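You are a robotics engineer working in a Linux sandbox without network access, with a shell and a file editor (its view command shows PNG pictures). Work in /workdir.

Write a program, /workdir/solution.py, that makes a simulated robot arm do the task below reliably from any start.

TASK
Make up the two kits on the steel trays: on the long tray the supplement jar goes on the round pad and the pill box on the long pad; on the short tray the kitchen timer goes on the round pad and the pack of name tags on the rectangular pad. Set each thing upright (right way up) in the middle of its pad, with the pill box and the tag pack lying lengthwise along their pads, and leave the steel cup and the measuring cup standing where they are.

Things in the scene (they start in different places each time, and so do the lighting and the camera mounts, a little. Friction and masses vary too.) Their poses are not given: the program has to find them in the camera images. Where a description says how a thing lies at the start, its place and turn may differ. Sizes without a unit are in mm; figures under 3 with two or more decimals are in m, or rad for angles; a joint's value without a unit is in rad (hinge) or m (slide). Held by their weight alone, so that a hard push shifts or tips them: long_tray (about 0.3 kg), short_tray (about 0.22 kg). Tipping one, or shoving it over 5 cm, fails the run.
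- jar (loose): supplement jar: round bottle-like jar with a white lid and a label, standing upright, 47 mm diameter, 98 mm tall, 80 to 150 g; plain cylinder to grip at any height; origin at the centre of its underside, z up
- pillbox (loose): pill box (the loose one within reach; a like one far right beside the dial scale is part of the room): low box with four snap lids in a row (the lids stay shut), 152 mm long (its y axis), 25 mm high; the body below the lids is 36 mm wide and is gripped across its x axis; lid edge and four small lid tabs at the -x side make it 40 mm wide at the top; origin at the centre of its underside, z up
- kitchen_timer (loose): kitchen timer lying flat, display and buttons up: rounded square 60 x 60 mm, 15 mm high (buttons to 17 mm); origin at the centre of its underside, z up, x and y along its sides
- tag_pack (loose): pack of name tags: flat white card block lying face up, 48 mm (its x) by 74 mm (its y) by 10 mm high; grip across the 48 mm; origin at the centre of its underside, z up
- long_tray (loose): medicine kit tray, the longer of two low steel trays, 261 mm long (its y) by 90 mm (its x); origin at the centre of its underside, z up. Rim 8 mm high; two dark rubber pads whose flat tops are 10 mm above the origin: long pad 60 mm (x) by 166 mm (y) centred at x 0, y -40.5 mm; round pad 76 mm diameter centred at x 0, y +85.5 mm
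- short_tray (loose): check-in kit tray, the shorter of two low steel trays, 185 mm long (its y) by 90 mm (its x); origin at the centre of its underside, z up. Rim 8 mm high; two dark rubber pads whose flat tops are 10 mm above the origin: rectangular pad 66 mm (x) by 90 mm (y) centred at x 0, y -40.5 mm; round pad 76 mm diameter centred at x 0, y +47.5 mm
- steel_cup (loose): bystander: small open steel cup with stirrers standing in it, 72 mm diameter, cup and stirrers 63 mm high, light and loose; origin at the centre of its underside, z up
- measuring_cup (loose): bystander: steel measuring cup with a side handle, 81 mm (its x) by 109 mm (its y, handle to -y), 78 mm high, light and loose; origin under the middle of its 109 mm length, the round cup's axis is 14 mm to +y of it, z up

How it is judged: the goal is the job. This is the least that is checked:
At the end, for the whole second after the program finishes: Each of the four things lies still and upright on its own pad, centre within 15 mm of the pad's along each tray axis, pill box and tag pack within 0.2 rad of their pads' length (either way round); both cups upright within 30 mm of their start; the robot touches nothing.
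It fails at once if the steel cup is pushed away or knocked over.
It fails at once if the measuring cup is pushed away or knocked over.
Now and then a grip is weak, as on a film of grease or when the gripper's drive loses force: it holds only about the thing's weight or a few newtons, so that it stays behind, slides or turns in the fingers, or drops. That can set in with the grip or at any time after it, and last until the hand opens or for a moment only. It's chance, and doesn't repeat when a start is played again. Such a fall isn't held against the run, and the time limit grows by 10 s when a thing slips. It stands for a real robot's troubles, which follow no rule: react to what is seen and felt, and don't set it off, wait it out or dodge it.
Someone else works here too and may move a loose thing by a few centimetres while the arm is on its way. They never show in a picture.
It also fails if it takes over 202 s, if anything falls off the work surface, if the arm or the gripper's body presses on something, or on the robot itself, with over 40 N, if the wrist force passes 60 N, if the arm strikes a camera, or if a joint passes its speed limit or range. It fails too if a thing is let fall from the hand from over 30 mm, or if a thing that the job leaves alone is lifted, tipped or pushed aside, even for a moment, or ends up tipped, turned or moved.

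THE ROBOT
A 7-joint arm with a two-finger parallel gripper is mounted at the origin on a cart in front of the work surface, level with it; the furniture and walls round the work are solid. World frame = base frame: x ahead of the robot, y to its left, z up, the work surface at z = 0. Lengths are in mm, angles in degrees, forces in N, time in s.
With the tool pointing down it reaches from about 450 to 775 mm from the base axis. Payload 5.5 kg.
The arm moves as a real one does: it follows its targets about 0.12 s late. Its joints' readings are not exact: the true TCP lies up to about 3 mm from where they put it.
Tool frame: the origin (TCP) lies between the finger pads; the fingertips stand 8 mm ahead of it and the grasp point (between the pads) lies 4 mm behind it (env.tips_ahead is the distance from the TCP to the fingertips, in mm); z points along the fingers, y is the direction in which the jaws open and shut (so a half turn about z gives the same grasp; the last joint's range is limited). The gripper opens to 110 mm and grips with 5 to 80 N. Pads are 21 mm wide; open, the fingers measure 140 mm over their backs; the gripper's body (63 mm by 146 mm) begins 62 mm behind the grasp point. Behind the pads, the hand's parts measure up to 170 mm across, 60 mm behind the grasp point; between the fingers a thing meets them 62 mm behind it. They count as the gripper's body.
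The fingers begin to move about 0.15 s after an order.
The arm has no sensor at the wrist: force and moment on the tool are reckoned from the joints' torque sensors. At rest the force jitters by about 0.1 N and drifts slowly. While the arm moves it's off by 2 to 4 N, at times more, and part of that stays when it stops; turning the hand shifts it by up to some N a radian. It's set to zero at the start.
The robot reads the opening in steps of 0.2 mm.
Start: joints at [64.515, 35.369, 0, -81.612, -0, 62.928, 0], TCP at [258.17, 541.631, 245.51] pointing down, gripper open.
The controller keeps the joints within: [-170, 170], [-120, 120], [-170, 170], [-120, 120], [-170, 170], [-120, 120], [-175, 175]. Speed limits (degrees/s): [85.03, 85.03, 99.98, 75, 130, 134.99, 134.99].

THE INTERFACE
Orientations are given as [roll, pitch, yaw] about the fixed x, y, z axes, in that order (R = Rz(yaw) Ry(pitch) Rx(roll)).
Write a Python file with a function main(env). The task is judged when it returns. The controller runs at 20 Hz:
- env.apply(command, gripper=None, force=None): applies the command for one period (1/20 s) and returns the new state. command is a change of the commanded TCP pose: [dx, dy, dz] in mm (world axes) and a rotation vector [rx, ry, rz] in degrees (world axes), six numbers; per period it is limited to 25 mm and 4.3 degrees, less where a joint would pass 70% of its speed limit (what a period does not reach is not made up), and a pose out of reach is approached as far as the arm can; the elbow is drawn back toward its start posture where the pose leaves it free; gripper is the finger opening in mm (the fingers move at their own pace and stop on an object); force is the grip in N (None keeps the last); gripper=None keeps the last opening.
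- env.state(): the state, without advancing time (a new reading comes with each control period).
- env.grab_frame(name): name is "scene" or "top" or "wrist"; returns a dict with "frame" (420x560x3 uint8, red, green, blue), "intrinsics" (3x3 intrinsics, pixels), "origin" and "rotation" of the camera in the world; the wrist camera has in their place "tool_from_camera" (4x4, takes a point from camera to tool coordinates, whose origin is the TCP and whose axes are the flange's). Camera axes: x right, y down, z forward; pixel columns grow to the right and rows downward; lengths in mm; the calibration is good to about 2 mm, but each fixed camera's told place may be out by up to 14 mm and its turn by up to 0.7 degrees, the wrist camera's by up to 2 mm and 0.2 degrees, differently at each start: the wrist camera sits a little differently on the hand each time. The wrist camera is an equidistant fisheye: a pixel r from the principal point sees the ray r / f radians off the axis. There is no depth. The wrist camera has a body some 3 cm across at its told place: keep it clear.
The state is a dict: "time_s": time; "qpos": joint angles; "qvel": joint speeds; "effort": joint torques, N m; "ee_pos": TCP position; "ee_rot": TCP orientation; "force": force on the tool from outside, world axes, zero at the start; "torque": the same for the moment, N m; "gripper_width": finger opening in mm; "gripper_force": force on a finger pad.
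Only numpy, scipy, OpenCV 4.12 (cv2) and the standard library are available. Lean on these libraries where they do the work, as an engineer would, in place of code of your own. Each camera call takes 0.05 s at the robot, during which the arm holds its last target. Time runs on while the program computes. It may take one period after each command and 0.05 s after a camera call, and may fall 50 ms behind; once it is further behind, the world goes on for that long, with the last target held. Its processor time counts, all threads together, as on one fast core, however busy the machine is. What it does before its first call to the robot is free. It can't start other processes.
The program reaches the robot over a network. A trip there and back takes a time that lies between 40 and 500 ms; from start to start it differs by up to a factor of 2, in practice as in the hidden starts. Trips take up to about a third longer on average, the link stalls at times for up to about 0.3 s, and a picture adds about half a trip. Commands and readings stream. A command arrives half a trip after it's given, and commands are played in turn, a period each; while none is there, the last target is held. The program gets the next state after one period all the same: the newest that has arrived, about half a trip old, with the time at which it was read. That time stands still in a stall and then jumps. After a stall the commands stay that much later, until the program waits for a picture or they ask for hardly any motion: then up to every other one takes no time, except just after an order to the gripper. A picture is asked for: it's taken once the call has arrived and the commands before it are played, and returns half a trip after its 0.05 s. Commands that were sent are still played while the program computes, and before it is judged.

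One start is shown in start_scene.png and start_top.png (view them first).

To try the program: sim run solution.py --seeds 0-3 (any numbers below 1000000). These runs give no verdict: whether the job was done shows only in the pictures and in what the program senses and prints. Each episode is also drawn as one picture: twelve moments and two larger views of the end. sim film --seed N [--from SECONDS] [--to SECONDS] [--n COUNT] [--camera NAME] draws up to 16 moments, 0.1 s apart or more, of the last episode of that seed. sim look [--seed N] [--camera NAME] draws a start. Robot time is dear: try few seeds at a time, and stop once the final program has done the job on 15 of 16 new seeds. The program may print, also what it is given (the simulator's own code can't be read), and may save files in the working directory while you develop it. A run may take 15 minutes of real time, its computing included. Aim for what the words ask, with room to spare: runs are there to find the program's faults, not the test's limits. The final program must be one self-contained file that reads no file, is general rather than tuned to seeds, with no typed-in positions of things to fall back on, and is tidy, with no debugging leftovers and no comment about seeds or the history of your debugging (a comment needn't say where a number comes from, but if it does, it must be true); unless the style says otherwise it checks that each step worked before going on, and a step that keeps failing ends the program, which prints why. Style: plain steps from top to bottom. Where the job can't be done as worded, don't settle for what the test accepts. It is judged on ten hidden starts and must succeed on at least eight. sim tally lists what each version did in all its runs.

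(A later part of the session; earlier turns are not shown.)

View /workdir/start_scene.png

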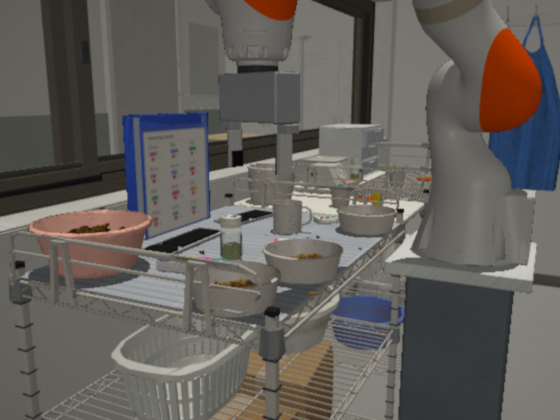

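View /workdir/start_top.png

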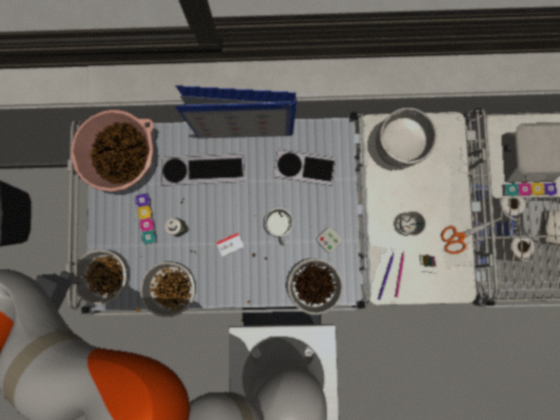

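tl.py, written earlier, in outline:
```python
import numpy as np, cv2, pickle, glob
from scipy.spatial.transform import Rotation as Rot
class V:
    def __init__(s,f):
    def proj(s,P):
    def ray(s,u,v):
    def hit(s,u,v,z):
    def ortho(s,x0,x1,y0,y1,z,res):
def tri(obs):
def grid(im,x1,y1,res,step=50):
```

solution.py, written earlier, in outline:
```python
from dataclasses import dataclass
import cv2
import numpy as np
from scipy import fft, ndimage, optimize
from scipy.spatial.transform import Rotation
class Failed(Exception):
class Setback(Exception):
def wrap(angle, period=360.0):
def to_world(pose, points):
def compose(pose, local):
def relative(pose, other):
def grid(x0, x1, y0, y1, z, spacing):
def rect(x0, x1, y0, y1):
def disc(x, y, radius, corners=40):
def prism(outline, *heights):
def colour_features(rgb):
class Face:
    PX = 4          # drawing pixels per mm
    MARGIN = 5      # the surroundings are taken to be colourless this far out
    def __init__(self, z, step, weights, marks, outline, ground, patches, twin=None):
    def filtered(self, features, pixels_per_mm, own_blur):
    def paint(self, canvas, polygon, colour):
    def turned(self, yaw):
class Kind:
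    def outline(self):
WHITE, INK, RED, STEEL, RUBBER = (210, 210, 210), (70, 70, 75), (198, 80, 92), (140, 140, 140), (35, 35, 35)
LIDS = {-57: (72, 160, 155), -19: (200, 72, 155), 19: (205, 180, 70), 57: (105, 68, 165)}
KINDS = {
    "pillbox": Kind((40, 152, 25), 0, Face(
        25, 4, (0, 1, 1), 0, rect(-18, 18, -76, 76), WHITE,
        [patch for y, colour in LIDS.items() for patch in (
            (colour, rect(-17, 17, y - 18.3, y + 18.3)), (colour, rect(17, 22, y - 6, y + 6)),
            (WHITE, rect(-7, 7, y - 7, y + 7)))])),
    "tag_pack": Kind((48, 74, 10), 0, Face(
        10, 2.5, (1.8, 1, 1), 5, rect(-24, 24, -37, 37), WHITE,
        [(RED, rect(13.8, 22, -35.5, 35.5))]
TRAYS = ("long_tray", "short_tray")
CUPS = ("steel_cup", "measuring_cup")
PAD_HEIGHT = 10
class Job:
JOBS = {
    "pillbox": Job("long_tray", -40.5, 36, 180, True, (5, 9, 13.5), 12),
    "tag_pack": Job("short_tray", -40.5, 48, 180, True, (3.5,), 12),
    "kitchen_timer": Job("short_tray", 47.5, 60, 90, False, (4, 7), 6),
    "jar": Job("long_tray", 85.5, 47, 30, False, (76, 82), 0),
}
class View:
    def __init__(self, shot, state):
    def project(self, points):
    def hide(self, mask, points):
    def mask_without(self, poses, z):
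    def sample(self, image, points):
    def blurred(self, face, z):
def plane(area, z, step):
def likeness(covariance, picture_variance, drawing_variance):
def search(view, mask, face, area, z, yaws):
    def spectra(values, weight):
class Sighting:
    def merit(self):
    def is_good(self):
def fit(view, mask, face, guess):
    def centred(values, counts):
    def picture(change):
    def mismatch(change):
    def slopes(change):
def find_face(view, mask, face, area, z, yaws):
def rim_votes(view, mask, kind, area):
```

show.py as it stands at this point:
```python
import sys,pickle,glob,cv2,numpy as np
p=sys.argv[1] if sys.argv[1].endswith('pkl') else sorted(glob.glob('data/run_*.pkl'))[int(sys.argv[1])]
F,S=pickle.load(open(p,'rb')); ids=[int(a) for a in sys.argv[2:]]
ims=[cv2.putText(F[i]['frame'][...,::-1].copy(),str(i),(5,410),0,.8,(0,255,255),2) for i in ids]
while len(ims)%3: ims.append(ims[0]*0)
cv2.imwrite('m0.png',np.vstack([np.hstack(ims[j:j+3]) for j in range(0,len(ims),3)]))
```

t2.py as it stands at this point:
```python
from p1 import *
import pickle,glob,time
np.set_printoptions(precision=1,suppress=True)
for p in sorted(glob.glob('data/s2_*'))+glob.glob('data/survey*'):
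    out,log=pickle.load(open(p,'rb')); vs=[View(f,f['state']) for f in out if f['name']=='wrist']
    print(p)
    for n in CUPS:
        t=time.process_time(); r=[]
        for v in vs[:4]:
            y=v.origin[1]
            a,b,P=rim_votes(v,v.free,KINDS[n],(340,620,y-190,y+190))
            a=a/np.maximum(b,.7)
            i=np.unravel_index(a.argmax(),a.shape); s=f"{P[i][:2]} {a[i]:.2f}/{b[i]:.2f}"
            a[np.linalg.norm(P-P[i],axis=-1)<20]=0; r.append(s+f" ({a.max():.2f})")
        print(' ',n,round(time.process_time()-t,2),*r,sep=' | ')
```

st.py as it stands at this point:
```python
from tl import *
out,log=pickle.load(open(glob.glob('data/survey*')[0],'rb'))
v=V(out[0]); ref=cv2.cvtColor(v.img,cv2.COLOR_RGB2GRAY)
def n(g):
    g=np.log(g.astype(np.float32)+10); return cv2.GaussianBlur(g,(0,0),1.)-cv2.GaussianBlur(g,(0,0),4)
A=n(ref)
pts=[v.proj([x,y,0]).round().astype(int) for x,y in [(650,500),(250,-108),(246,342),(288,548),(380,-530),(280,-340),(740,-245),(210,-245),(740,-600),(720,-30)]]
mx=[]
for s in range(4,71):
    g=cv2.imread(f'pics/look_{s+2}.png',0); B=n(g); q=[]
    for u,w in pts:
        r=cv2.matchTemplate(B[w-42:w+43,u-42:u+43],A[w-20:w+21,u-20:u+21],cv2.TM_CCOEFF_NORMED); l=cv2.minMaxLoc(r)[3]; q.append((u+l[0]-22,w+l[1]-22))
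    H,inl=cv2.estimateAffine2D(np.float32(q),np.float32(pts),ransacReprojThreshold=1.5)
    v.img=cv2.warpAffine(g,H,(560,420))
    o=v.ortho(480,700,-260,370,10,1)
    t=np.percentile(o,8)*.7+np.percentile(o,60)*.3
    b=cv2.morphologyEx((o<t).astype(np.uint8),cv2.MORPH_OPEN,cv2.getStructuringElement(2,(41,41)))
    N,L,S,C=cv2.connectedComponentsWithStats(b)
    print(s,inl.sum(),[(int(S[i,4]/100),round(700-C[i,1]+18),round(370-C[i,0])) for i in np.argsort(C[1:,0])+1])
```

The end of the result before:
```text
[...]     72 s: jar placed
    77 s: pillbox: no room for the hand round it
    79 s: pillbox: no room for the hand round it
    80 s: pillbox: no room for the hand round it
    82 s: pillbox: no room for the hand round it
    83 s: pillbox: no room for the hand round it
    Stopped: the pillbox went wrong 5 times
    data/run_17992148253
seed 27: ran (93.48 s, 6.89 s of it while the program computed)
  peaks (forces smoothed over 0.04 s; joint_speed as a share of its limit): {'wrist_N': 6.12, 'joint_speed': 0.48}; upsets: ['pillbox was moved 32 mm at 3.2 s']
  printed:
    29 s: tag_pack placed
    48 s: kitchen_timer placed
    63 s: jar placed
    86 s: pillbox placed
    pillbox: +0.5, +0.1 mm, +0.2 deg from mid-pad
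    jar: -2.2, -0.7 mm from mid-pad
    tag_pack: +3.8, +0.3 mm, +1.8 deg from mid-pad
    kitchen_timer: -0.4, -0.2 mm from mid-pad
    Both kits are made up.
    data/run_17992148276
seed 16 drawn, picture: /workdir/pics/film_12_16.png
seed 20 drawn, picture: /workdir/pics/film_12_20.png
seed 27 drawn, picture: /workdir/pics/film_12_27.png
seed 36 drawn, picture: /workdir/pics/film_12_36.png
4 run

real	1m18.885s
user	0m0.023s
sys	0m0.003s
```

```bash
cd /workdir; for r in 17992148253 17992148359 17992148276; do echo; echo $r; cat data/run_$r.txt; done; python3 show.py data/run_17992148253.pkl 0 6 22 23 5 7; cp m0.png m1.png; python3 show.py data/run_17992148359.pkl 14 15 16 17 18 19
```

View /workdir/m1.png

View /workdir/m0.png

```text

17992148253
  13.5 {'long_tray': array([657.8, 221.8,   0. ,  -2.5]), 'short_tray': array([622.4, -33.5,   0. ,   8.2]), 'pillbox': array([522. , 401.8,   0. , 246.9]), 'tag_pack': array([464.9,  -7.3,   0. ,  12.1]), 'kitchen_timer': array([425.6, 117.1,   0. , 331.7]), 'jar': array([ 420.4, -144.3,    0. ,   -0.2]), 'measuring_cup': array([443.5, 316.5,   0. ,   0. ]), 'steel_cup': array([ 454., -349.,    0.,    0.])}
  13.6 plan_route [464.9  -7.3 175.  282.1] climb 0
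  16.6 find_face (['tag_pack'], array([465.7,  -6.8,   0. ,  12.2]), 0.91, 1.0, 'v', 4)
  16.6 plan_route [465.7  -6.8  32.  282.2] climb 0
  18.6 find_face (['tag_pack'], array([465.4,  -7.2,   0. ,  12.1]), 0.95, 1.0, 'v', 5)
  18.7 line_up ('tag_pack', Grasp(pose=array([465.4,  -7.2,  11.5, 282.1]), opening=72, room=np.float32(54.733)))
  22.1 INHAND tag_pack [1.7 0.2 0.  0.2] 0.96 0.97 47.916 6.29778116941452 v 6
  25.3 plan_route [465.4  -7.2 175.  282.1] climb 0
  26.7 find_face (['tag_pack'], array([467.3,  -6.2,   0.5,  12.4]), 0.91, 1.0, 'v', 7)
  26.8 plan_route [467.3  -6.3  32.  282.4] climb 0
  28.9 find_face (['tag_pack'], array([467.1,  -6.6,   0. ,  12.3]), 0.95, 1.0, 'v', 8)
  28.9 line_up ('tag_pack', Grasp(pose=array([467.1,  -6.6,  11.5, 282.3]), opening=72, room=np.float32(53.21029)))
  32.5 INHAND tag_pack [1.7 0.1 0.  0.4] 0.96 0.97 47.674 24.995364546775818 v 9
  32.5 plan_placing ('tag_pack', (array([628.1, -73.6,  22. , 278.2]), np.float32(31.095032), array([0., 0.])))
  32.5 plan_route [628.1 -73.6  28.5 278.2] climb 0
  34.9 CONFIRM short_tray True [1.5 0.2 0.  0. ] 0.93 0.53 v 10
  34.9 plan_placing ('tag_pack', (array([629.6, -73.2,  22. , 278.2]), np.float32(29.634338), array([0., 0.])))
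  39.0 find_face (['tag_pack'], array([631.7, -72.4,  10.5,   8.6]), 0.92, 1.0, 'v', 11)
  39.0 CONFIRM short_tray True [-0.   0.3  0.  -0.1] 0.94 0.72 v 11
  39.0 plan_route [426.3 117.7 175.   61.5] climb 0
  43.9 find_face (['kitchen_timer'], array([423.2, 117. ,   0. , 331.6]), 0.91, 1.0, 'v', 12)
  43.9 plan_route [423.2 117.   39.   61.6] climb 0
  45.7 find_face (['kitchen_timer'], array([422.7, 117.2,   0. , 331.1]), 0.94, 1.0, 'v', 13)
  45.7 line_up ('kitchen_timer', Grasp(pose=array([422.7, 117.2,  12. ,  61.1]), opening=84, room=np.float32(83.919655)))
  49.0 INHAND kitchen_timer [ 0.5  0.   0.  -0.1] 0.94 1.0 60.257999999999996 24.999869940905192 v 14
  49.0 plan_placing ('kitchen_timer', (array([617.1,  14.2,  22.5,  98.1]), np.float32(20.7896), array([0., 0.])))
  49.0 plan_route [617.1  14.2  29.   98.1] climb 0
  52.0 CONFIRM short_tray True [-3.7 -0.6  0.   0.2] 0.87 0.22 v 15
  52.0 plan_placing ('kitchen_timer', (array([613.3,  13.1,  22.5,  98.3]), np.float32(20.196413), array([0., 0.])))
  56.0 find_face (['kitchen_timer'], array([614.6,  13.2,  10.5,   8.7]), 0.92, 1.0, 'v', 16)
  56.0 CONFIRM short_tray True [ 0.1  0.1  0.  -0.6] 0.84 0.29 v 16
  56.1 plan_route [ 420.4 -144.3  175.    90. ] climb 0
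  58.5 find_face (['jar'], array([ 418.7, -144.2,    0. ,  360.1]), 0.89, 1.0, 'v', 17)
  58.5 plan_route [ 418.7 -144.2  120.    90. ] climb 0
  60.2 find_face (['jar'], array([ 418.4, -144. ,    0. ,    0.3]), 0.9, 1.0, 'v', 18)
  60.3 line_up ('jar', Grasp(pose=array([ 418.4, -144. ,   84. ,   90. ]), opening=71, room=np.float32(17.97393)))
  63.9 INHAND jar [-0.6  0.3  0.   0.1] 0.92 0.98 45.738 22.7995071321493 v 19
  63.9 plan_placing ('jar', (array([661.5, 307.2,  94.5,  90. ]), np.float32(19.034641), array([0., 0.])))
  63.9 plan_route [661.5 307.2 101.   90. ] climb 0
  68.8 CONFIRM long_tray True [-1.6  0.5  0.   0.2] 0.94 0.55 v 20
  68.8 plan_placing ('jar', (array([659.6, 307.8,  94.5,  90. ]), np.float32(21.010212), array([0., 0.])))
  72.5 find_face (['jar'], array([659.2, 307.3,  10.5, 360.2]), 0.89, 1.0, 'v', 21)
  72.5 CONFIRM long_tray True [0.2 0.  0.  0.1] 0.94 0.66 v 21
  72.7 plan_route [511.  406.6 175.  336.9] climb 0
  77.5 find_face (['pillbox'], array([520.4, 404. ,   0. , 246.8]), 0.95, 1.0, 'v', 22)
  77.6 plan_route [509.4 408.7 175.  336.8] climb 0
  79.0 find_face (['pillbox'], array([520.4, 403.9,   0. , 246.9]), 0.95, 1.0, 'v', 23)
  79.1 plan_route [509.3 408.6 175.  336.9] climb 0
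  80.5 find_face (['pillbox'], array([520.4, 403.9,   0. , 246.8]), 0.95, 1.0, 'v', 24)
  80.5 plan_route [509.4 408.7 175.  336.8] climb 0
  81.9 find_face (['pillbox'], array([520.4, 403.8,   0. , 246.9]), 0.95, 1.0, 'v', 25)
  82.0 plan_route [509.4 408.6 175.  336.9] climb 0
  83.4 find_face (['pillbox'], array([520.4, 403.9,   0. , 246.8]), 0.95, 1.0, 'v', 26)

17992148359
  13.5 {'long_tray': array([ 593.3, -126.2,    0. ,  356.2]), 'short_tray': array([610.3, 141. ,   0. ,   7.6]), 'pillbox': array([ 481. , -427.5,    0. ,  279.1]), 'tag_pack': array([ 423.4, -107. ,    0. ,   19.6]), 'kitchen_timer': array([463.9, 168.8,   0. ,   8.1]), 'jar': array([457.9, 291.6,   0. , 188.3]), 'measuring_cup': array([440.5,  61.5,   0. ,   0. ]), 'steel_cup': array([497.5, 405. ,   0. ,   0. ])}
  13.6 plan_route [ 481.  -427.5  175.   189.1] climb 0
  15.6 find_face (['pillbox'], array([ 501.1, -431.4,    0. ,  278.9]), 0.91, 1.0, 'v', 4)
  15.7 plan_route [ 501.1 -431.4   47.   188.9] climb 0
  17.7 find_face (['pillbox'], array([ 500.3, -430.9,    0. ,  279.1]), 0.93, 0.82, 'v', 5)
  17.7 line_up ('pillbox', Grasp(pose=array([ 500.3, -430.9,   13. ,  189.1]), opening=60, room=np.float32(20.526527)))
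  21.4 INHAND pillbox [-0.4  0.1  0.  -0.1] 0.94 0.51 35.816 24.997521836253327 v 6
  21.4 plan_placing ('pillbox', (array([ 591.2, -157.6,   23.5,  266.2]), np.float32(3.1849976), array([0., 9.])))
  21.5 plan_route [ 591.2 -157.6   30.   266.2] climb 83
  26.2 CONFIRM long_tray True [1.1 0.6 0.  0.2] 0.89 0.32 v 7
  26.2 plan_placing ('pillbox', (array([ 592.5, -157.1,   23.5,  266.3]), np.float32(3.7349396), array([0., 9.])))
  30.3 find_face (['pillbox'], array([ 593.2, -157. ,   10.5,  356.4]), 0.93, 1.0, 'v', 8)
  30.4 CONFIRM long_tray True [ 0.6 -1.3  0.  -0.1] 0.9 0.59 v 8
  30.4 plan_route [ 423.4 -107.   175.   289.6] climb 0
  32.7 find_face (['tag_pack'], array([ 426.2, -109. ,    0. ,   19.5]), 0.91, 1.0, 'v', 9)
  32.7 plan_route [ 426.2 -109.    32.   289.5] climb 0
  34.7 find_face (['tag_pack'], array([ 425.6, -109.2,    0. ,   19.5]), 0.94, 1.0, 'v', 10)
  34.8 line_up ('tag_pack', Grasp(pose=array([ 425.6, -109.2,   11.5,  289.5]), opening=72, room=np.float32(13.5)))
  38.3 INHAND tag_pack [0.5 0.  0.  0.2] 0.94 0.97 47.674 24.999023973941803 v 11
  38.3 plan_placing ('tag_pack', (array([615.6, 100.9,  22. , 277.6]), np.float32(37.87506), array([0., 0.])))
  38.3 plan_route [615.6 100.9  28.5 277.6] climb 0
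  41.6 CONFIRM short_tray True [ 0.7 -0.8  0.   0.6] 0.91 0.53 v 12
  41.6 plan_placing ('tag_pack', (array([616.9, 100.3,  22. , 278.2]), np.float32(36.365112), array([0., 0.])))
  45.8 find_face (['tag_pack'], array([618. , 100.8,  10.5,   8.6]), 0.91, 1.0, 'v', 13)
  45.8 CONFIRM short_tray True [ 0.4 -0.5  0.  -0.4] 0.91 0.72 v 13
  45.9 plan_route [463.9 168.8 175.   98.1] climb 0
  50.1 find_face (['kitchen_timer'], array([465. , 170.2,   0. ,   8.1]), 0.9, 1.0, 'v', 14)
  50.2 CONFIRM short_tray True [-0.3  2.   0.  -0.5] 0.95 0.71 v 14
  50.2 plan_route [465.  170.2  39.   98.1] climb 0
  52.1 find_face (['kitchen_timer'], array([464.5, 170.4,   0. ,   7.8]), 0.92, 1.0, 'v', 15)
  52.2 line_up ('kitchen_timer', Grasp(pose=array([464.5, 170.4,  12. ,  97.8]), opening=84, room=np.float32(28.273766)))
  56.9 plan_route [464.6 170.4 175.   97.8] climb 0
  58.4 find_face (['kitchen_timer'], array([464.6, 170.2,   0. ,   7.5]), 0.9, 1.0, 'v', 17)
  58.5 CONFIRM short_tray True [ 0.1  0.4  0.  -0.1] 0.95 0.71 v 17
  58.5 plan_route [464.6 170.2  39.   97.5] climb 0
  60.5 find_face (['kitchen_timer'], array([464.3, 170.3,   0. ,   7.3]), 0.92, 1.0, 'v', 18)
  60.5 line_up ('kitchen_timer', Grasp(pose=array([464.3, 170.3,  12. ,  97.3]), opening=84, room=np.float32(29.791695)))
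  64.0 INHAND kitchen_timer [ 1.8  0.1  0.  -0.3] 0.92 1.0 60.257999999999996 25.000418722629547 v 19
  64.0 plan_placing ('kitchen_timer', (array([605.1, 189.3,  22.5,  97.2]), np.float32(19.749393), array([0., 0.])))
  64.0 plan_route [605.1 189.3  29.   97.2] climb 0
  66.2 find_face (['short_tray'], None, 0.0, 0.0, 'v', 20)
  66.2 CONFIRM short_tray False [0. 0. 0. 0.] 0.73 0.22 v 20
  68.2 find_face (['short_tray'], array([610.1, 142.2,   0. ,   9.1]), 0.84, 0.47, 'v', 21)
  69.6 plan_placing ('kitchen_timer', (array([602.6, 189.1,  22.5,  99.1]), np.float32(20.038948), array([0., 0.])))
  73.8 find_face (['kitchen_timer'], array([604.7, 189.2,  10.5,   9.2]), 0.9, 1.0, 'v', 22)
  73.8 find_face (['short_tray'], array([610.3, 143.4,   0. ,   8. ]), 0.82, 0.25, 'v', 22)
  73.8 CONFIRM short_tray False [0. 0. 0. 0.] 0.81 0.25 v 22
  73.9 plan_route [457.9 291.6 175.   90. ] climb 0
  76.1 find_face (['jar'], array([458.5, 292.7,   0. , 188.1]), 0.82, 1.0, 'v', 23)
  76.1 plan_route [458.5 292.7 120.   90. ] climb 0
  77.8 find_face (['jar'], array([458.5, 292.8,   0. , 188.2]), 0.83, 1.0, 'v', 24)
  77.8 line_up ('jar', Grasp(pose=array([458.5, 292.8,  84. ,  90. ]), opening=71, room=np.float32(55.02955)))
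  81.7 INHAND jar [ 0.4 -0.4  0.  -0.1] 0.86 0.98 45.496 24.41609228215384 v 25
  81.7 plan_placing ('jar', (array([600.6, -41.7,  94.5,  90. ]), np.float32(16.54956), array([0., 0.])))
  81.7 plan_route [600.6 -41.7 101.   90. ] climb 0
  85.5 CONFIRM long_tray True [-1.1  2.7  0.   0.1] 0.85 0.27 v 26
  85.5 plan_placing ('jar', (array([599.5, -39. ,  94.5,  90. ]), np.float32(19.210602), array([0., 0.])))
  89.5 find_face (['jar'], array([598.9, -39.1,  10.5, 186.9]), 0.82, 1.0, 'v', 27)
  89.5 CONFIRM long_tray True [-0.1  0.7  0.  -0.1] 0.89 0.31 v 27
  89.5 plan_route [ 524.  -141.6  230.   180. ] climb 0
  92.4 find_face (['pillbox'], array([ 592.1, -155.9,   10. ,   -3.6]), 0.93, 1.0, 'v', 28)
  92.6 find_face (['jar'], array([598.8, -40.8,  10. , 187.8]), 0.88, 1.0, 'v', 28)
  92.6 CONFIRM long_tray True [ 0.1 -1.9  0.  -0.2] 0.9 0.33 v 28
  92.6 plan_route [540.1 124.2 230.  180. ] climb 0
  95.2 find_face (['tag_pack'], array([616.5, 102.3,  10. ,   8.5]), 0.92, 1.0, 'v', 29)
  95.3 find_face (['kitchen_timer'], array([604.5, 187.4,  10. ,   9.2]), 0.92, 1.0, 'v', 29)
  95.3 CONFIRM short_tray True [ 0.  -1.   0.  -1.5] 0.9 0.22 v 29

17992148276
  13.6 {'long_tray': array([647.1, -42.3,   0. , 355.6]), 'short_tray': array([598.5, 207. ,   0. , 352.7]), 'pillbox': array([476. , 368.8,   0. , 242.6]), 'tag_pack': array([465.7, 107.3,   0. ,   2.3]), 'kitchen_timer': array([ 427.9, -129.5,    0. ,    5.1]), 'jar': array([507.9,  -3.9,   0. ,  76.6]), 'measuring_cup': array([463. , 277.5,   0. ,   0. ]), 'steel_cup': array([ 490. , -377.5,    0. ,    0. ])}
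  13.7 plan_route [465.7 107.3 175.  272.3] climb 0
  16.8 find_face (['tag_pack'], array([467.4, 109.4,   0. ,   2.3]), 0.92, 1.0, 'v', 4)
  16.9 plan_route [467.4 109.4  32.  272.3] climb 0
  19.1 find_face (['tag_pack'], array([466.6, 108.9,   0. ,   2.2]), 0.96, 1.0, 'v', 5)
  19.1 line_up ('tag_pack', Grasp(pose=array([466.6, 108.9,  11.5, 272.2]), opening=72, room=np.float32(25.006336)))
  22.6 INHAND tag_pack [2.1 0.1 0.  0.5] 0.96 0.97 47.674 24.98703807592392 v 6
  22.6 plan_placing ('tag_pack', (array([593.3, 166.8,  22. , 262.7]), np.float32(35.772144), array([0., 0.])))
  22.6 plan_route [593.3 166.8  28.5 262.7] climb 0
  24.9 CONFIRM short_tray True [0.3 2.3 0.  0.6] 0.95 0.53 v 7
  24.9 plan_placing ('tag_pack', (array([594.4, 169. ,  22. , 263.4]), np.float32(38.21582), array([0., 0.])))
  29.1 find_face (['tag_pack'], array([597.3, 169.4,  10.5, 354. ]), 0.92, 1.0, 'v', 8)
  29.1 CONFIRM short_tray True [ 0.4  0.4  0.  -0.7] 0.95 0.72 v 8
  29.2 plan_route [ 427.9 -129.5  175.    95.1] climb 0
  32.9 find_face (['kitchen_timer'], array([ 425.5, -128.7,    0. ,    5.1]), 0.93, 1.0, 'v', 9)
  32.9 plan_route [ 425.5 -128.7   39.    95.1] climb 0
  35.0 find_face (['kitchen_timer'], array([ 425.2, -128.5,    0. ,    4.9]), 0.93, 1.0, 'v', 10)
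  35.0 line_up ('kitchen_timer', Grasp(pose=array([ 425.2, -128.5,   12. ,   94.9]), opening=84, room=np.float32(14.0)))
  38.6 INHAND kitchen_timer [ 0.1  0.1  0.  -0.2] 0.94 1.0 60.257999999999996 25.00008624047041 v 11
  38.6 plan_placing ('kitchen_timer', (array([605.5, 256.8,  22.5,  82.7]), np.float32(20.701447), array([0., 0.])))
  38.6 plan_route [605.5 256.8  29.   82.7] climb 91
  44.3 CONFIRM short_tray True [-4.9 -0.7  0.   0.1] 0.94 0.22 v 12
  44.3 plan_placing ('kitchen_timer', (array([600.5, 256.8,  22.5,  82.8]), np.float32(19.778198), array([0., 0.])))
  48.5 find_face (['kitchen_timer'], array([600.9, 257.1,  10.5,  -7. ]), 0.92, 1.0, 'v', 13)
  48.5 CONFIRM short_tray True [-0.   0.9  0.  -1.1] 0.84 0.29 v 13
  48.6 plan_route [507.9  -3.9 175.   90. ] climb 0
  51.1 find_face (['jar'], array([506.9,  -1.9,   0. ,  76.9]), 0.89, 1.0, 'v', 14)
  51.2 plan_route [506.9  -1.9 120.   90. ] climb 0
  52.9 find_face (['jar'], array([506.6,  -1.5,   0. ,  76.5]), 0.88, 1.0, 'v', 15)
  52.9 line_up ('jar', Grasp(pose=array([506.6,  -1.5,  84. ,  90. ]), opening=71, room=np.float32(66.0)))
  56.5 INHAND jar [-0.3  1.5  0.   0.2] 0.92 0.98 45.738 23.078819552902132 v 16
  56.5 plan_placing ('jar', (array([650.7,  43.2,  94.5,  90. ]), np.float32(6.289551), array([-3.,  0.])))
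  56.5 plan_route [650.7  43.2 101.   90. ] climb 0
  58.9 CONFIRM long_tray True [-3.6  3.   0.   0. ] 0.95 0.55 v 17
  58.9 plan_placing ('jar', (array([650.3,  46.2,  94.5,  90. ]), np.float32(6.6796265), array([0., 0.])))
  62.7 find_face (['jar'], array([648.8,  45.3,  10.5,  76.6]), 0.89, 1.0, 'v', 18)
  62.7 CONFIRM long_tray True [ 0.1  0.3  0.  -0. ] 0.96 0.67 v 18
  62.9 plan_route [476.  368.8 175.  332.6] climb 76
  68.8 find_face (['pillbox'], array([449.3, 390.8,   0. , 242.6]), 0.95, 1.0, 'v', 19)
  68.9 plan_route [449.3 390.8  47.  332.6] climb 0
  71.2 find_face (['pillbox'], array([448.8, 390.2,   0. , 242.6]), 0.95, 0.91, 'v', 20)
  71.3 line_up ('pillbox', Grasp(pose=array([448.8, 390.2,  21.5, 332.6]), opening=60, room=np.float32(7.5)))
  74.8 INHAND pillbox [-1.4 -0.1  0.   0. ] 0.95 0.76 35.816 24.99750852584839 v 21
  74.8 plan_placing ('pillbox', (array([640.7, -79.1,  32. , 265.6]), np.float32(14.10907), array([0., 0.])))
  74.9 plan_route [640.7 -79.1  38.5 265.6] climb 101
  82.2 CONFIRM long_tray True [ 4.  -0.2  0.   0.2] 0.91 0.22 v 22
  82.2 plan_placing ('pillbox', (array([644.8, -79.7,  32. , 265.8]), np.float32(10.082031), array([0., 0.])))
  86.4 find_face (['pillbox'], array([646.2, -79.7,  10.5, 175.7]), 0.94, 1.0, 'v', 23)
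  86.4 CONFIRM long_tray True [ 0.7  0.1  0.  -0.2] 0.9 0.35 v 23
  86.4 plan_route [578.5 -57.2 230.  180. ] climb 0
  89.0 find_face (['pillbox'], array([644.5, -82. ,  10. , 175.8]), 0.94, 1.0, 'v', 24)
  89.2 find_face (['jar'], array([651.5,  43.1,  10. ,  76.4]), 0.88, 1.0, 'v', 24)
  89.2 CONFIRM long_tray True [-1.1 -2.5  0.   0. ] 0.94 0.32 v 24
  89.2 plan_route [524.7 192.5 230.  180. ] climb 0
  91.8 find_face (['tag_pack'], array([595.8, 167.5,  10. , 354. ]), 0.92, 1.0, 'v', 25)
  92.0 find_face (['kitchen_timer'], array([603.5, 254.7,  10. , 353. ]), 0.92, 1.0, 'v', 25)
  92.0 CONFIRM short_tray True [ 3.2 -2.3  0.   0.4] 0.89 0.26 v 25
```

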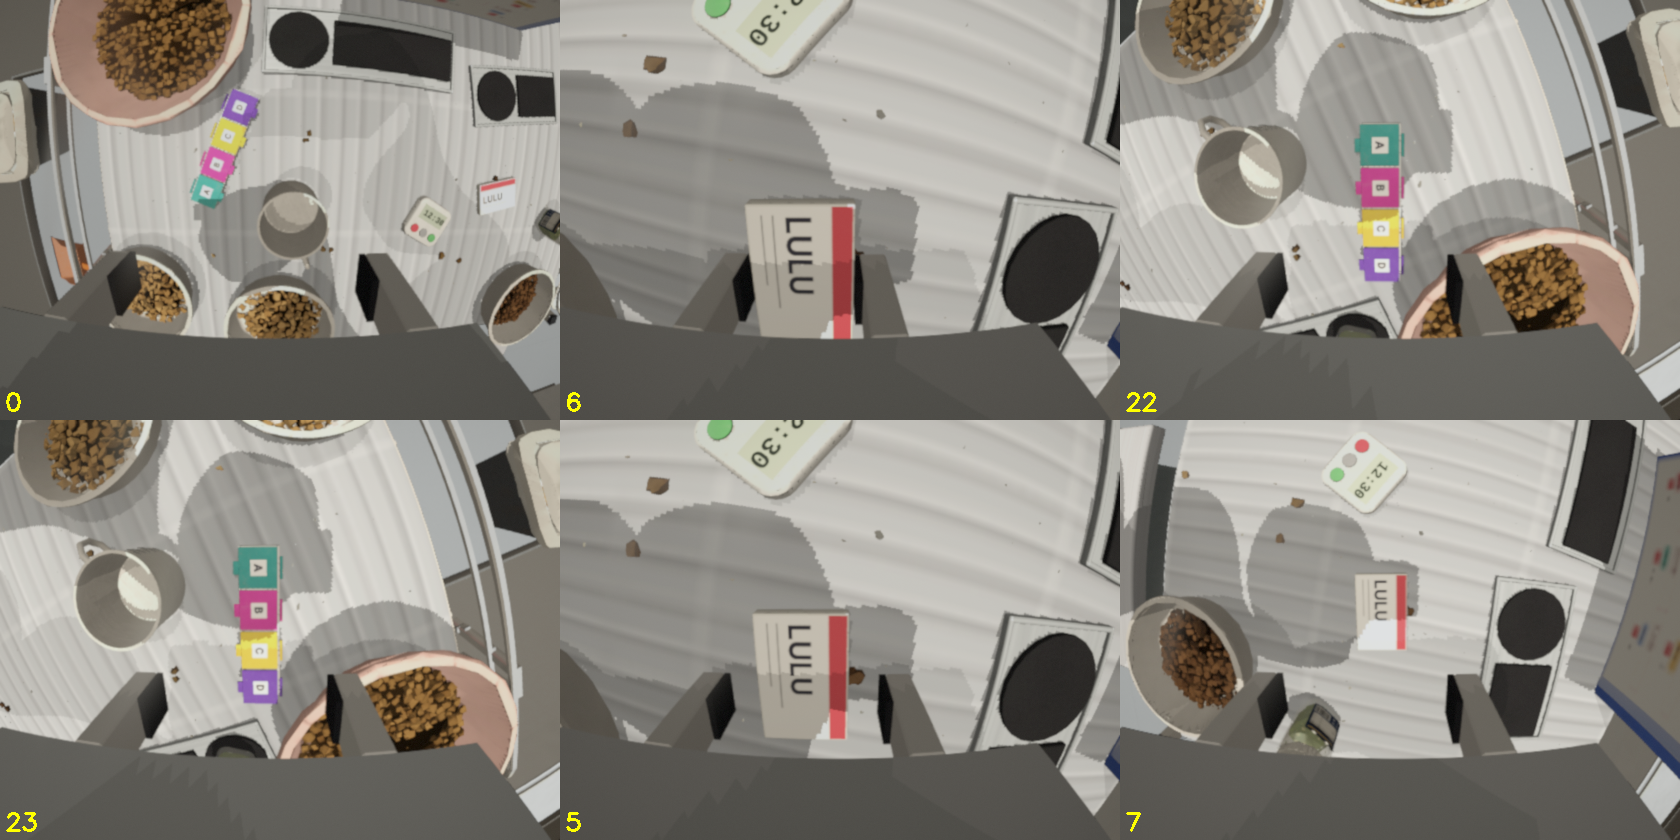

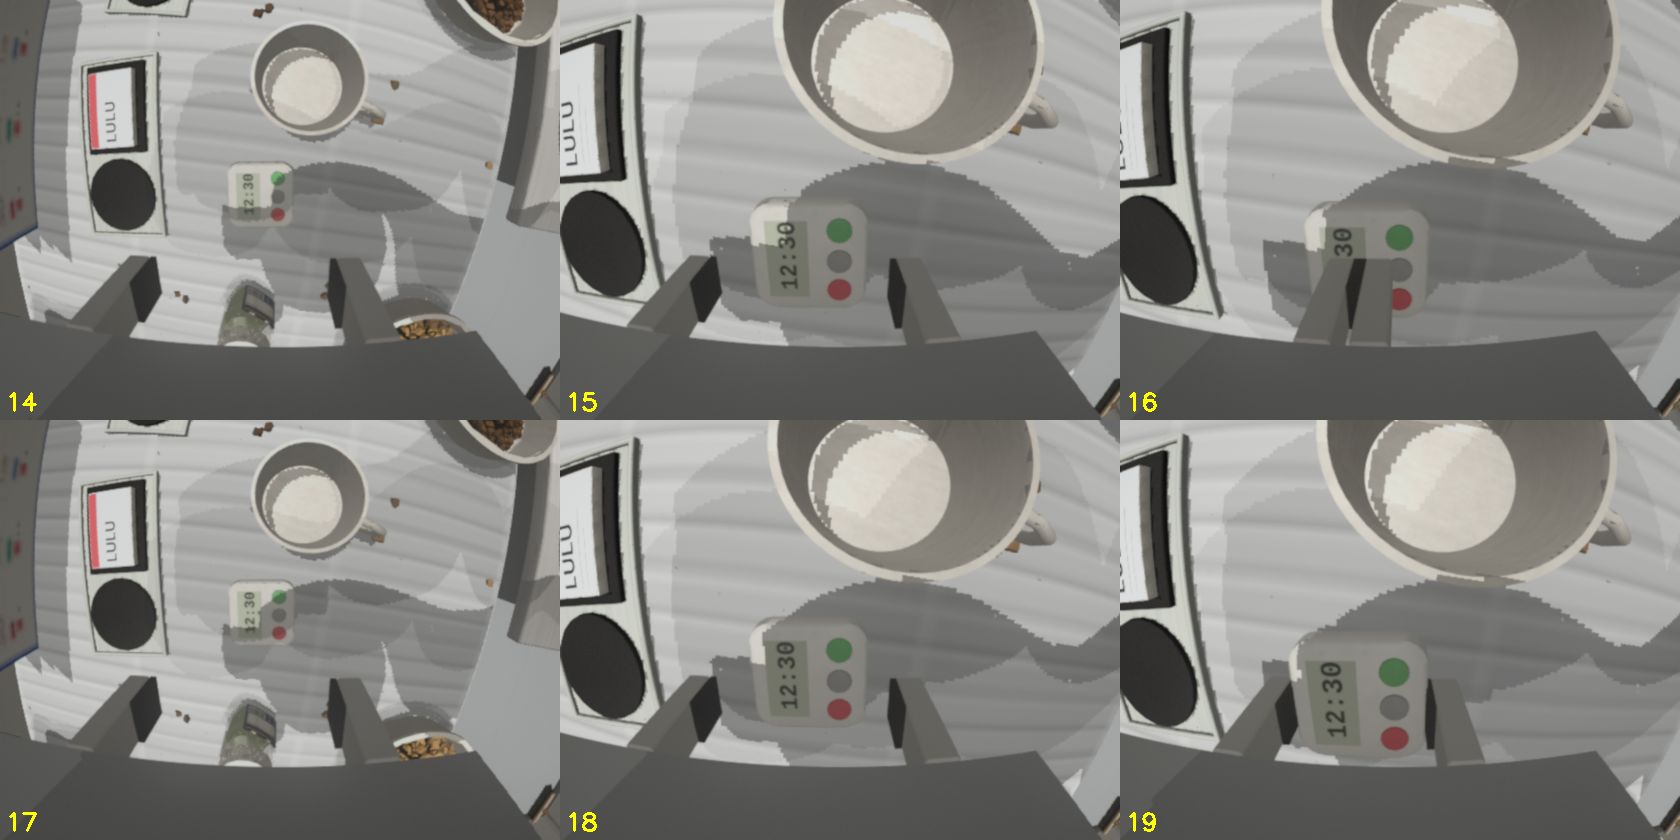

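```bash
cd /workdir; cat > t5.py <<'E'
from solution import *
import pickle,glob
np.set_printoptions(precision=1,suppress=True)
F,S=pickle.load(open('data/run_17992148359.pkl','rb'))
for s in S:
    if np.linalg.norm(s['force'])>8: print(round(s['time_s'],2),s['ee_pos'],s['force'],s['gripper_width'],round(s['gripper_force'],1))
# bowl rim by multi-view circle fit; sign base by edge
for p in sorted(glob.glob('data/run_*.pkl')):
    F,S=pickle.load(open(p,'rb')); vs=[View(f,f['state']) for f in F]
    pts=[]
    for f,v in zip(F,vs):
        if v.hand[2]<170 or np.hypot(*(v.origin[:2]-(675,483)))>400: continue
        pts.append((f,v))
    def sc(q):
        t=0
        for f,v in pts:
            a=v.features[...,1]
            ring=lambda r: prism(disc(q[0],q[1],r,120),q[2])
            i,o=ring(q[3]-2),ring(q[3]+2)
            m=v.sample(v.free,i)*v.sample(v.free,o)
            t+=((v.sample(a,i)-v.sample(a,o))*m).sum()
        return -t
    r=optimize.differential_evolution(sc,[(660,690),(470,500),(70,115),(110,130)],seed=0,maxiter=25,popsize=10); print(p,len(pts),r.x)
    xs=[]
    for v in vs:
        if v.hand[2]>170 and v.origin[0]>590 and -40<v.origin[1]<240:
            P=plane((715,750,v.origin[1]-15,v.origin[1]+15),0,.5)
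            if not v.sample(v.free,P).all(): continue
            l=v.sample(v.features[...,2],P).mean(1); xs.append((round(715+.5*l.argmin(),1),round(v.hand[3])))
    print('  sign',xs)
E
python3 t5.py
cat > lay.py <<'E'
from solution import *
import tl,pickle,glob
out,log=pickle.load(open(glob.glob('data/survey*')[0],'rb'))
v0=tl.V(out[0]); ref=cv2.cvtColor(v0.img,cv2.COLOR_RGB2GRAY)
def n(g):
    g=np.log(g.astype(np.float32)+10); return cv2.GaussianBlur(g,(0,0),1.)-cv2.GaussianBlur(g,(0,0),4)
A=n(ref)
pts=[v0.proj([x,y,0]).round().astype(int) for x,y in [(650,500),(250,-108),(246,342),(288,548),(380,-530),(280,-340),(740,-245),(210,-245),(740,-600),(720,-30)]]
class TV(View):
    def __init__(s,img):
        s.features=colour_features(img); s.intrinsics=v0.K; s.axes=v0.R; s.origin=v0.o+(18,0,0); s.free=np.ones(img.shape[:2],np.uint8)
    def project(s,P):
        r=(P-s.origin)@s.axes; return r[...,:2]/r[...,2:]*s.intrinsics[0,0]+s.intrinsics[:2,2]
import solution
Sighting.is_good=lambda s:s.merit()>.3
L={};ims=[]
for s in range(4,71):
    im=cv2.imread(f'pics/look_{s+2}.png'); B=n(cv2.cvtColor(im,cv2.COLOR_BGR2GRAY)); q=[]
    for u,w in pts:
        r=cv2.matchTemplate(B[w-42:w+43,u-42:u+43],A[w-20:w+21,u-20:u+21],cv2.TM_CCOEFF_NORMED); l=cv2.minMaxLoc(r)[3]; q.append((u+l[0]-22,w+l[1]-22))
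    H,inl=cv2.estimateAffine2D(np.float32(q),np.float32(pts),ransacReprojThreshold=1.5)
    im=cv2.warpAffine(im,H,(560,420)); v=TV(im[...,::-1]); sc=Scene()
    ok=[sc.find([v],k,[a]) for k,a in [('long_tray',(530,680,-200,300)),('short_tray',(530,680,-200,300)),('pillbox',(400,560,-480,480)),('tag_pack',(360,540,-200,380)),('kitchen_timer',(360,540,-200,380)),('jar',(370,540,-200,380)),('measuring_cup',(360,540,-200,380)),('steel_cup',(380,560,-480,480))]]
    if all(ok): L[s]=sc.poses
    for k,p in sc.poses.items(): cv2.polylines(im,[np.int32(v.project(to_world(p,prism(KINDS[k].outline(),KINDS[k].size[2]))))],True,(0,0,255) if k=='jar' else (0,255,0))
    ims.append(cv2.putText(im[130:280,100:450].copy(),str(s),(0,145),0,.6,(0,255,255),2))
pickle.dump(L,open('data/layouts.pk','wb')); print(len(L))
cv2.imwrite('m0.png',np.vstack([np.hstack(ims[j:j+6]) for j in range(0,66,6)]))
E
OMP_NUM_THREADS=1 python3 lay.py
```

View /workdir/m0.png

```text
27.32 [ 592.4 -157.2   25.2] [-5.2  0.6 18.4] 36.058 8.0
27.37 [ 592.5 -157.2   24.6] [-5.4  0.3 18. ] 36.058 8.0
27.4 [ 592.5 -157.2   24.3] [-5.5  0.6 17.9] 36.058 8.0
27.45 [ 592.5 -157.2   24.1] [-5.4 -0.1 18.4] 36.058 8.0
27.5 [ 592.5 -157.2   24. ] [-6.2  0.4 21. ] 35.816 25.0
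27.56 [ 592.5 -157.2   24. ] [-5.6  0.3 21.1] 35.816 25.0
27.61 [ 592.5 -157.2   24. ] [-5.9  0.3 21. ] 35.816 25.0
50.84 [464.2 169.  162.4] [-4.2  6.8  1.7] 83.974 0.0
53.25 [464.6 170.4  28.4] [-2.5  7.4  2.4] 83.974 0.0
55.05 [464.5 170.4  20.6] [-4.6  6.9  0.5] 59.532000000000004 2.2
59.75 [464.5 170.2  51.2] [-2.6  7.5 -1.2] 83.974 0.0
64.97 [503.1 175.5  29. ] [-4.4  7.1 -0.2] 60.257999999999996 25.0
65.01 [507.2 176.1  28.9] [-5.4  6.3 -0.6] 60.257999999999996 25.0
66.62 [605.1 189.3  29. ] [-3.5  7.1 -1.1] 60.257999999999996 25.0
67.15 [605.1 189.3  60.8] [-3.5  6.9  2.3] 60.257999999999996 25.0
69.08 [605.1 189.3  87.6] [-3.5  7.2 -0.5] 60.257999999999996 25.0
69.6 [605.1 189.3  50.7] [-4.   7.   0.1] 60.257999999999996 25.0
70.9 [602.5 189.1  22.6] [-4.1  6.8 -1.3] 60.5 8.0
72.89 [602.8 189.2 138.9] [-3.7  7.1  0.2] 74.052 0.0
82.17 [459.2 292.  101. ] [-3.   7.3 -1.1] 45.496 24.4
82.22 [460.4 290.9 101. ] [-3.9  8.1 -1. ] 45.496 24.4
82.28 [462.2 289.1 101. ] [-4.4  8.1 -1.3] 45.496 24.4
82.33 [464.6 286.6 101. ] [-3.2  7.5 -2.8] 45.496 24.4
82.38 [467.7 283.5 101. ] [-4.   7.9 -2.1] 45.496 24.4
82.41 [470. 281. 101.] [-4.3  7.1 -0.7] 45.496 24.4
82.42 [471.3 279.6 101. ] [-4.3  7.2 -0.9] 45.496 24.4
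82.47 [475.4 274.9 101. ] [-5.   7.5 -1.8] 45.496 24.4
82.66 [491.4 253.7 101. ] [-4.   6.8 -1.9] 45.496 24.4
82.75 [498.2 242.8 101. ] [-4.2  6.7 -1.5] 45.496 24.4
83.23 [522.2 176.7 101. ] [-2.9  8.3 -0.9] 45.496 24.4
83.28 [523.4 170.2 100.9] [-2.2  8.  -1.9] 45.496 24.4
83.29 [523.6 169.1 100.9] [-2.2  8.1 -1.5] 45.496 24.4
83.42 [526.6 149.9 101. ] [-2.7  7.4 -2.1] 45.496 24.4
83.47 [527.6 142.6 101. ] [-3.3  7.2 -2.5] 45.496 24.4
83.93 [536.8  74.9 101. ] [-3.8  7.1 -1.6] 45.496 24.4
84.1 [542.8  50.8 101. ] [-3.9  7.5 -1.3] 45.496 24.4
84.15 [545.1  43.7 101. ] [-4.1  7.2 -2.6] 45.496 24.4
84.34 [556.1  17.4 101. ] [-2.5  7.2 -2.5] 45.496 24.4
84.52 [569.4  -5.  101. ] [-3.4  7.8 -1.1] 45.496 24.4
85.64 [600.6 -41.7 101. ] [-3.3  7.  -2. ] 45.496 24.4
85.82 [600.5 -41.7 100.9] [-3.6  7.1 -1.9] 45.496 24.4
85.87 [600.5 -41.7 101. ] [-3.4  7.  -1.8] 45.496 24.4
86.31 [599.9 -40.1 100.9] [-2.7  7.4 -2. ] 45.738 7.6
86.36 [599.7 -39.6 100.9] [-2.5  7.4 -2. ] 45.738 7.6
86.41 [599.6 -39.2 100.8] [-2.5  7.8 -2.1] 45.738 7.6
90.3 [587.9 -54.7 183.4] [-3.4  7.3 -0.2] 60.984 0.0
93.81 [531.4 -22.6 230. ] [-3.8  7.2  0.6] 60.984 0.0
data/run_17992146761.pkl 5 [678.9 481.   94.  122.7]
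  sign [(np.float64(730.0), 90), (np.float64(730.5), -180)]
data/run_17992148243.pkl 7 [681.8 482.   94.9 123.6]
  sign [(np.float64(734.5), -80)]
data/run_17992148253.pkl 8 [677.5 481.6 100.9 110.1]
  sign [(np.float64(733.5), -82), (np.float64(730.5), 90)]
data/run_17992148276.pkl 7 [682.3 481.   93.3 124.1]
  sign [(np.float64(733.5), 90), (np.float64(733.5), -94)]
data/run_17992148359.pkl 6 [677.7 480.  105.3 110.6]
  sign [(np.float64(734.0), -82), (np.float64(732.5), 99)]
53
```

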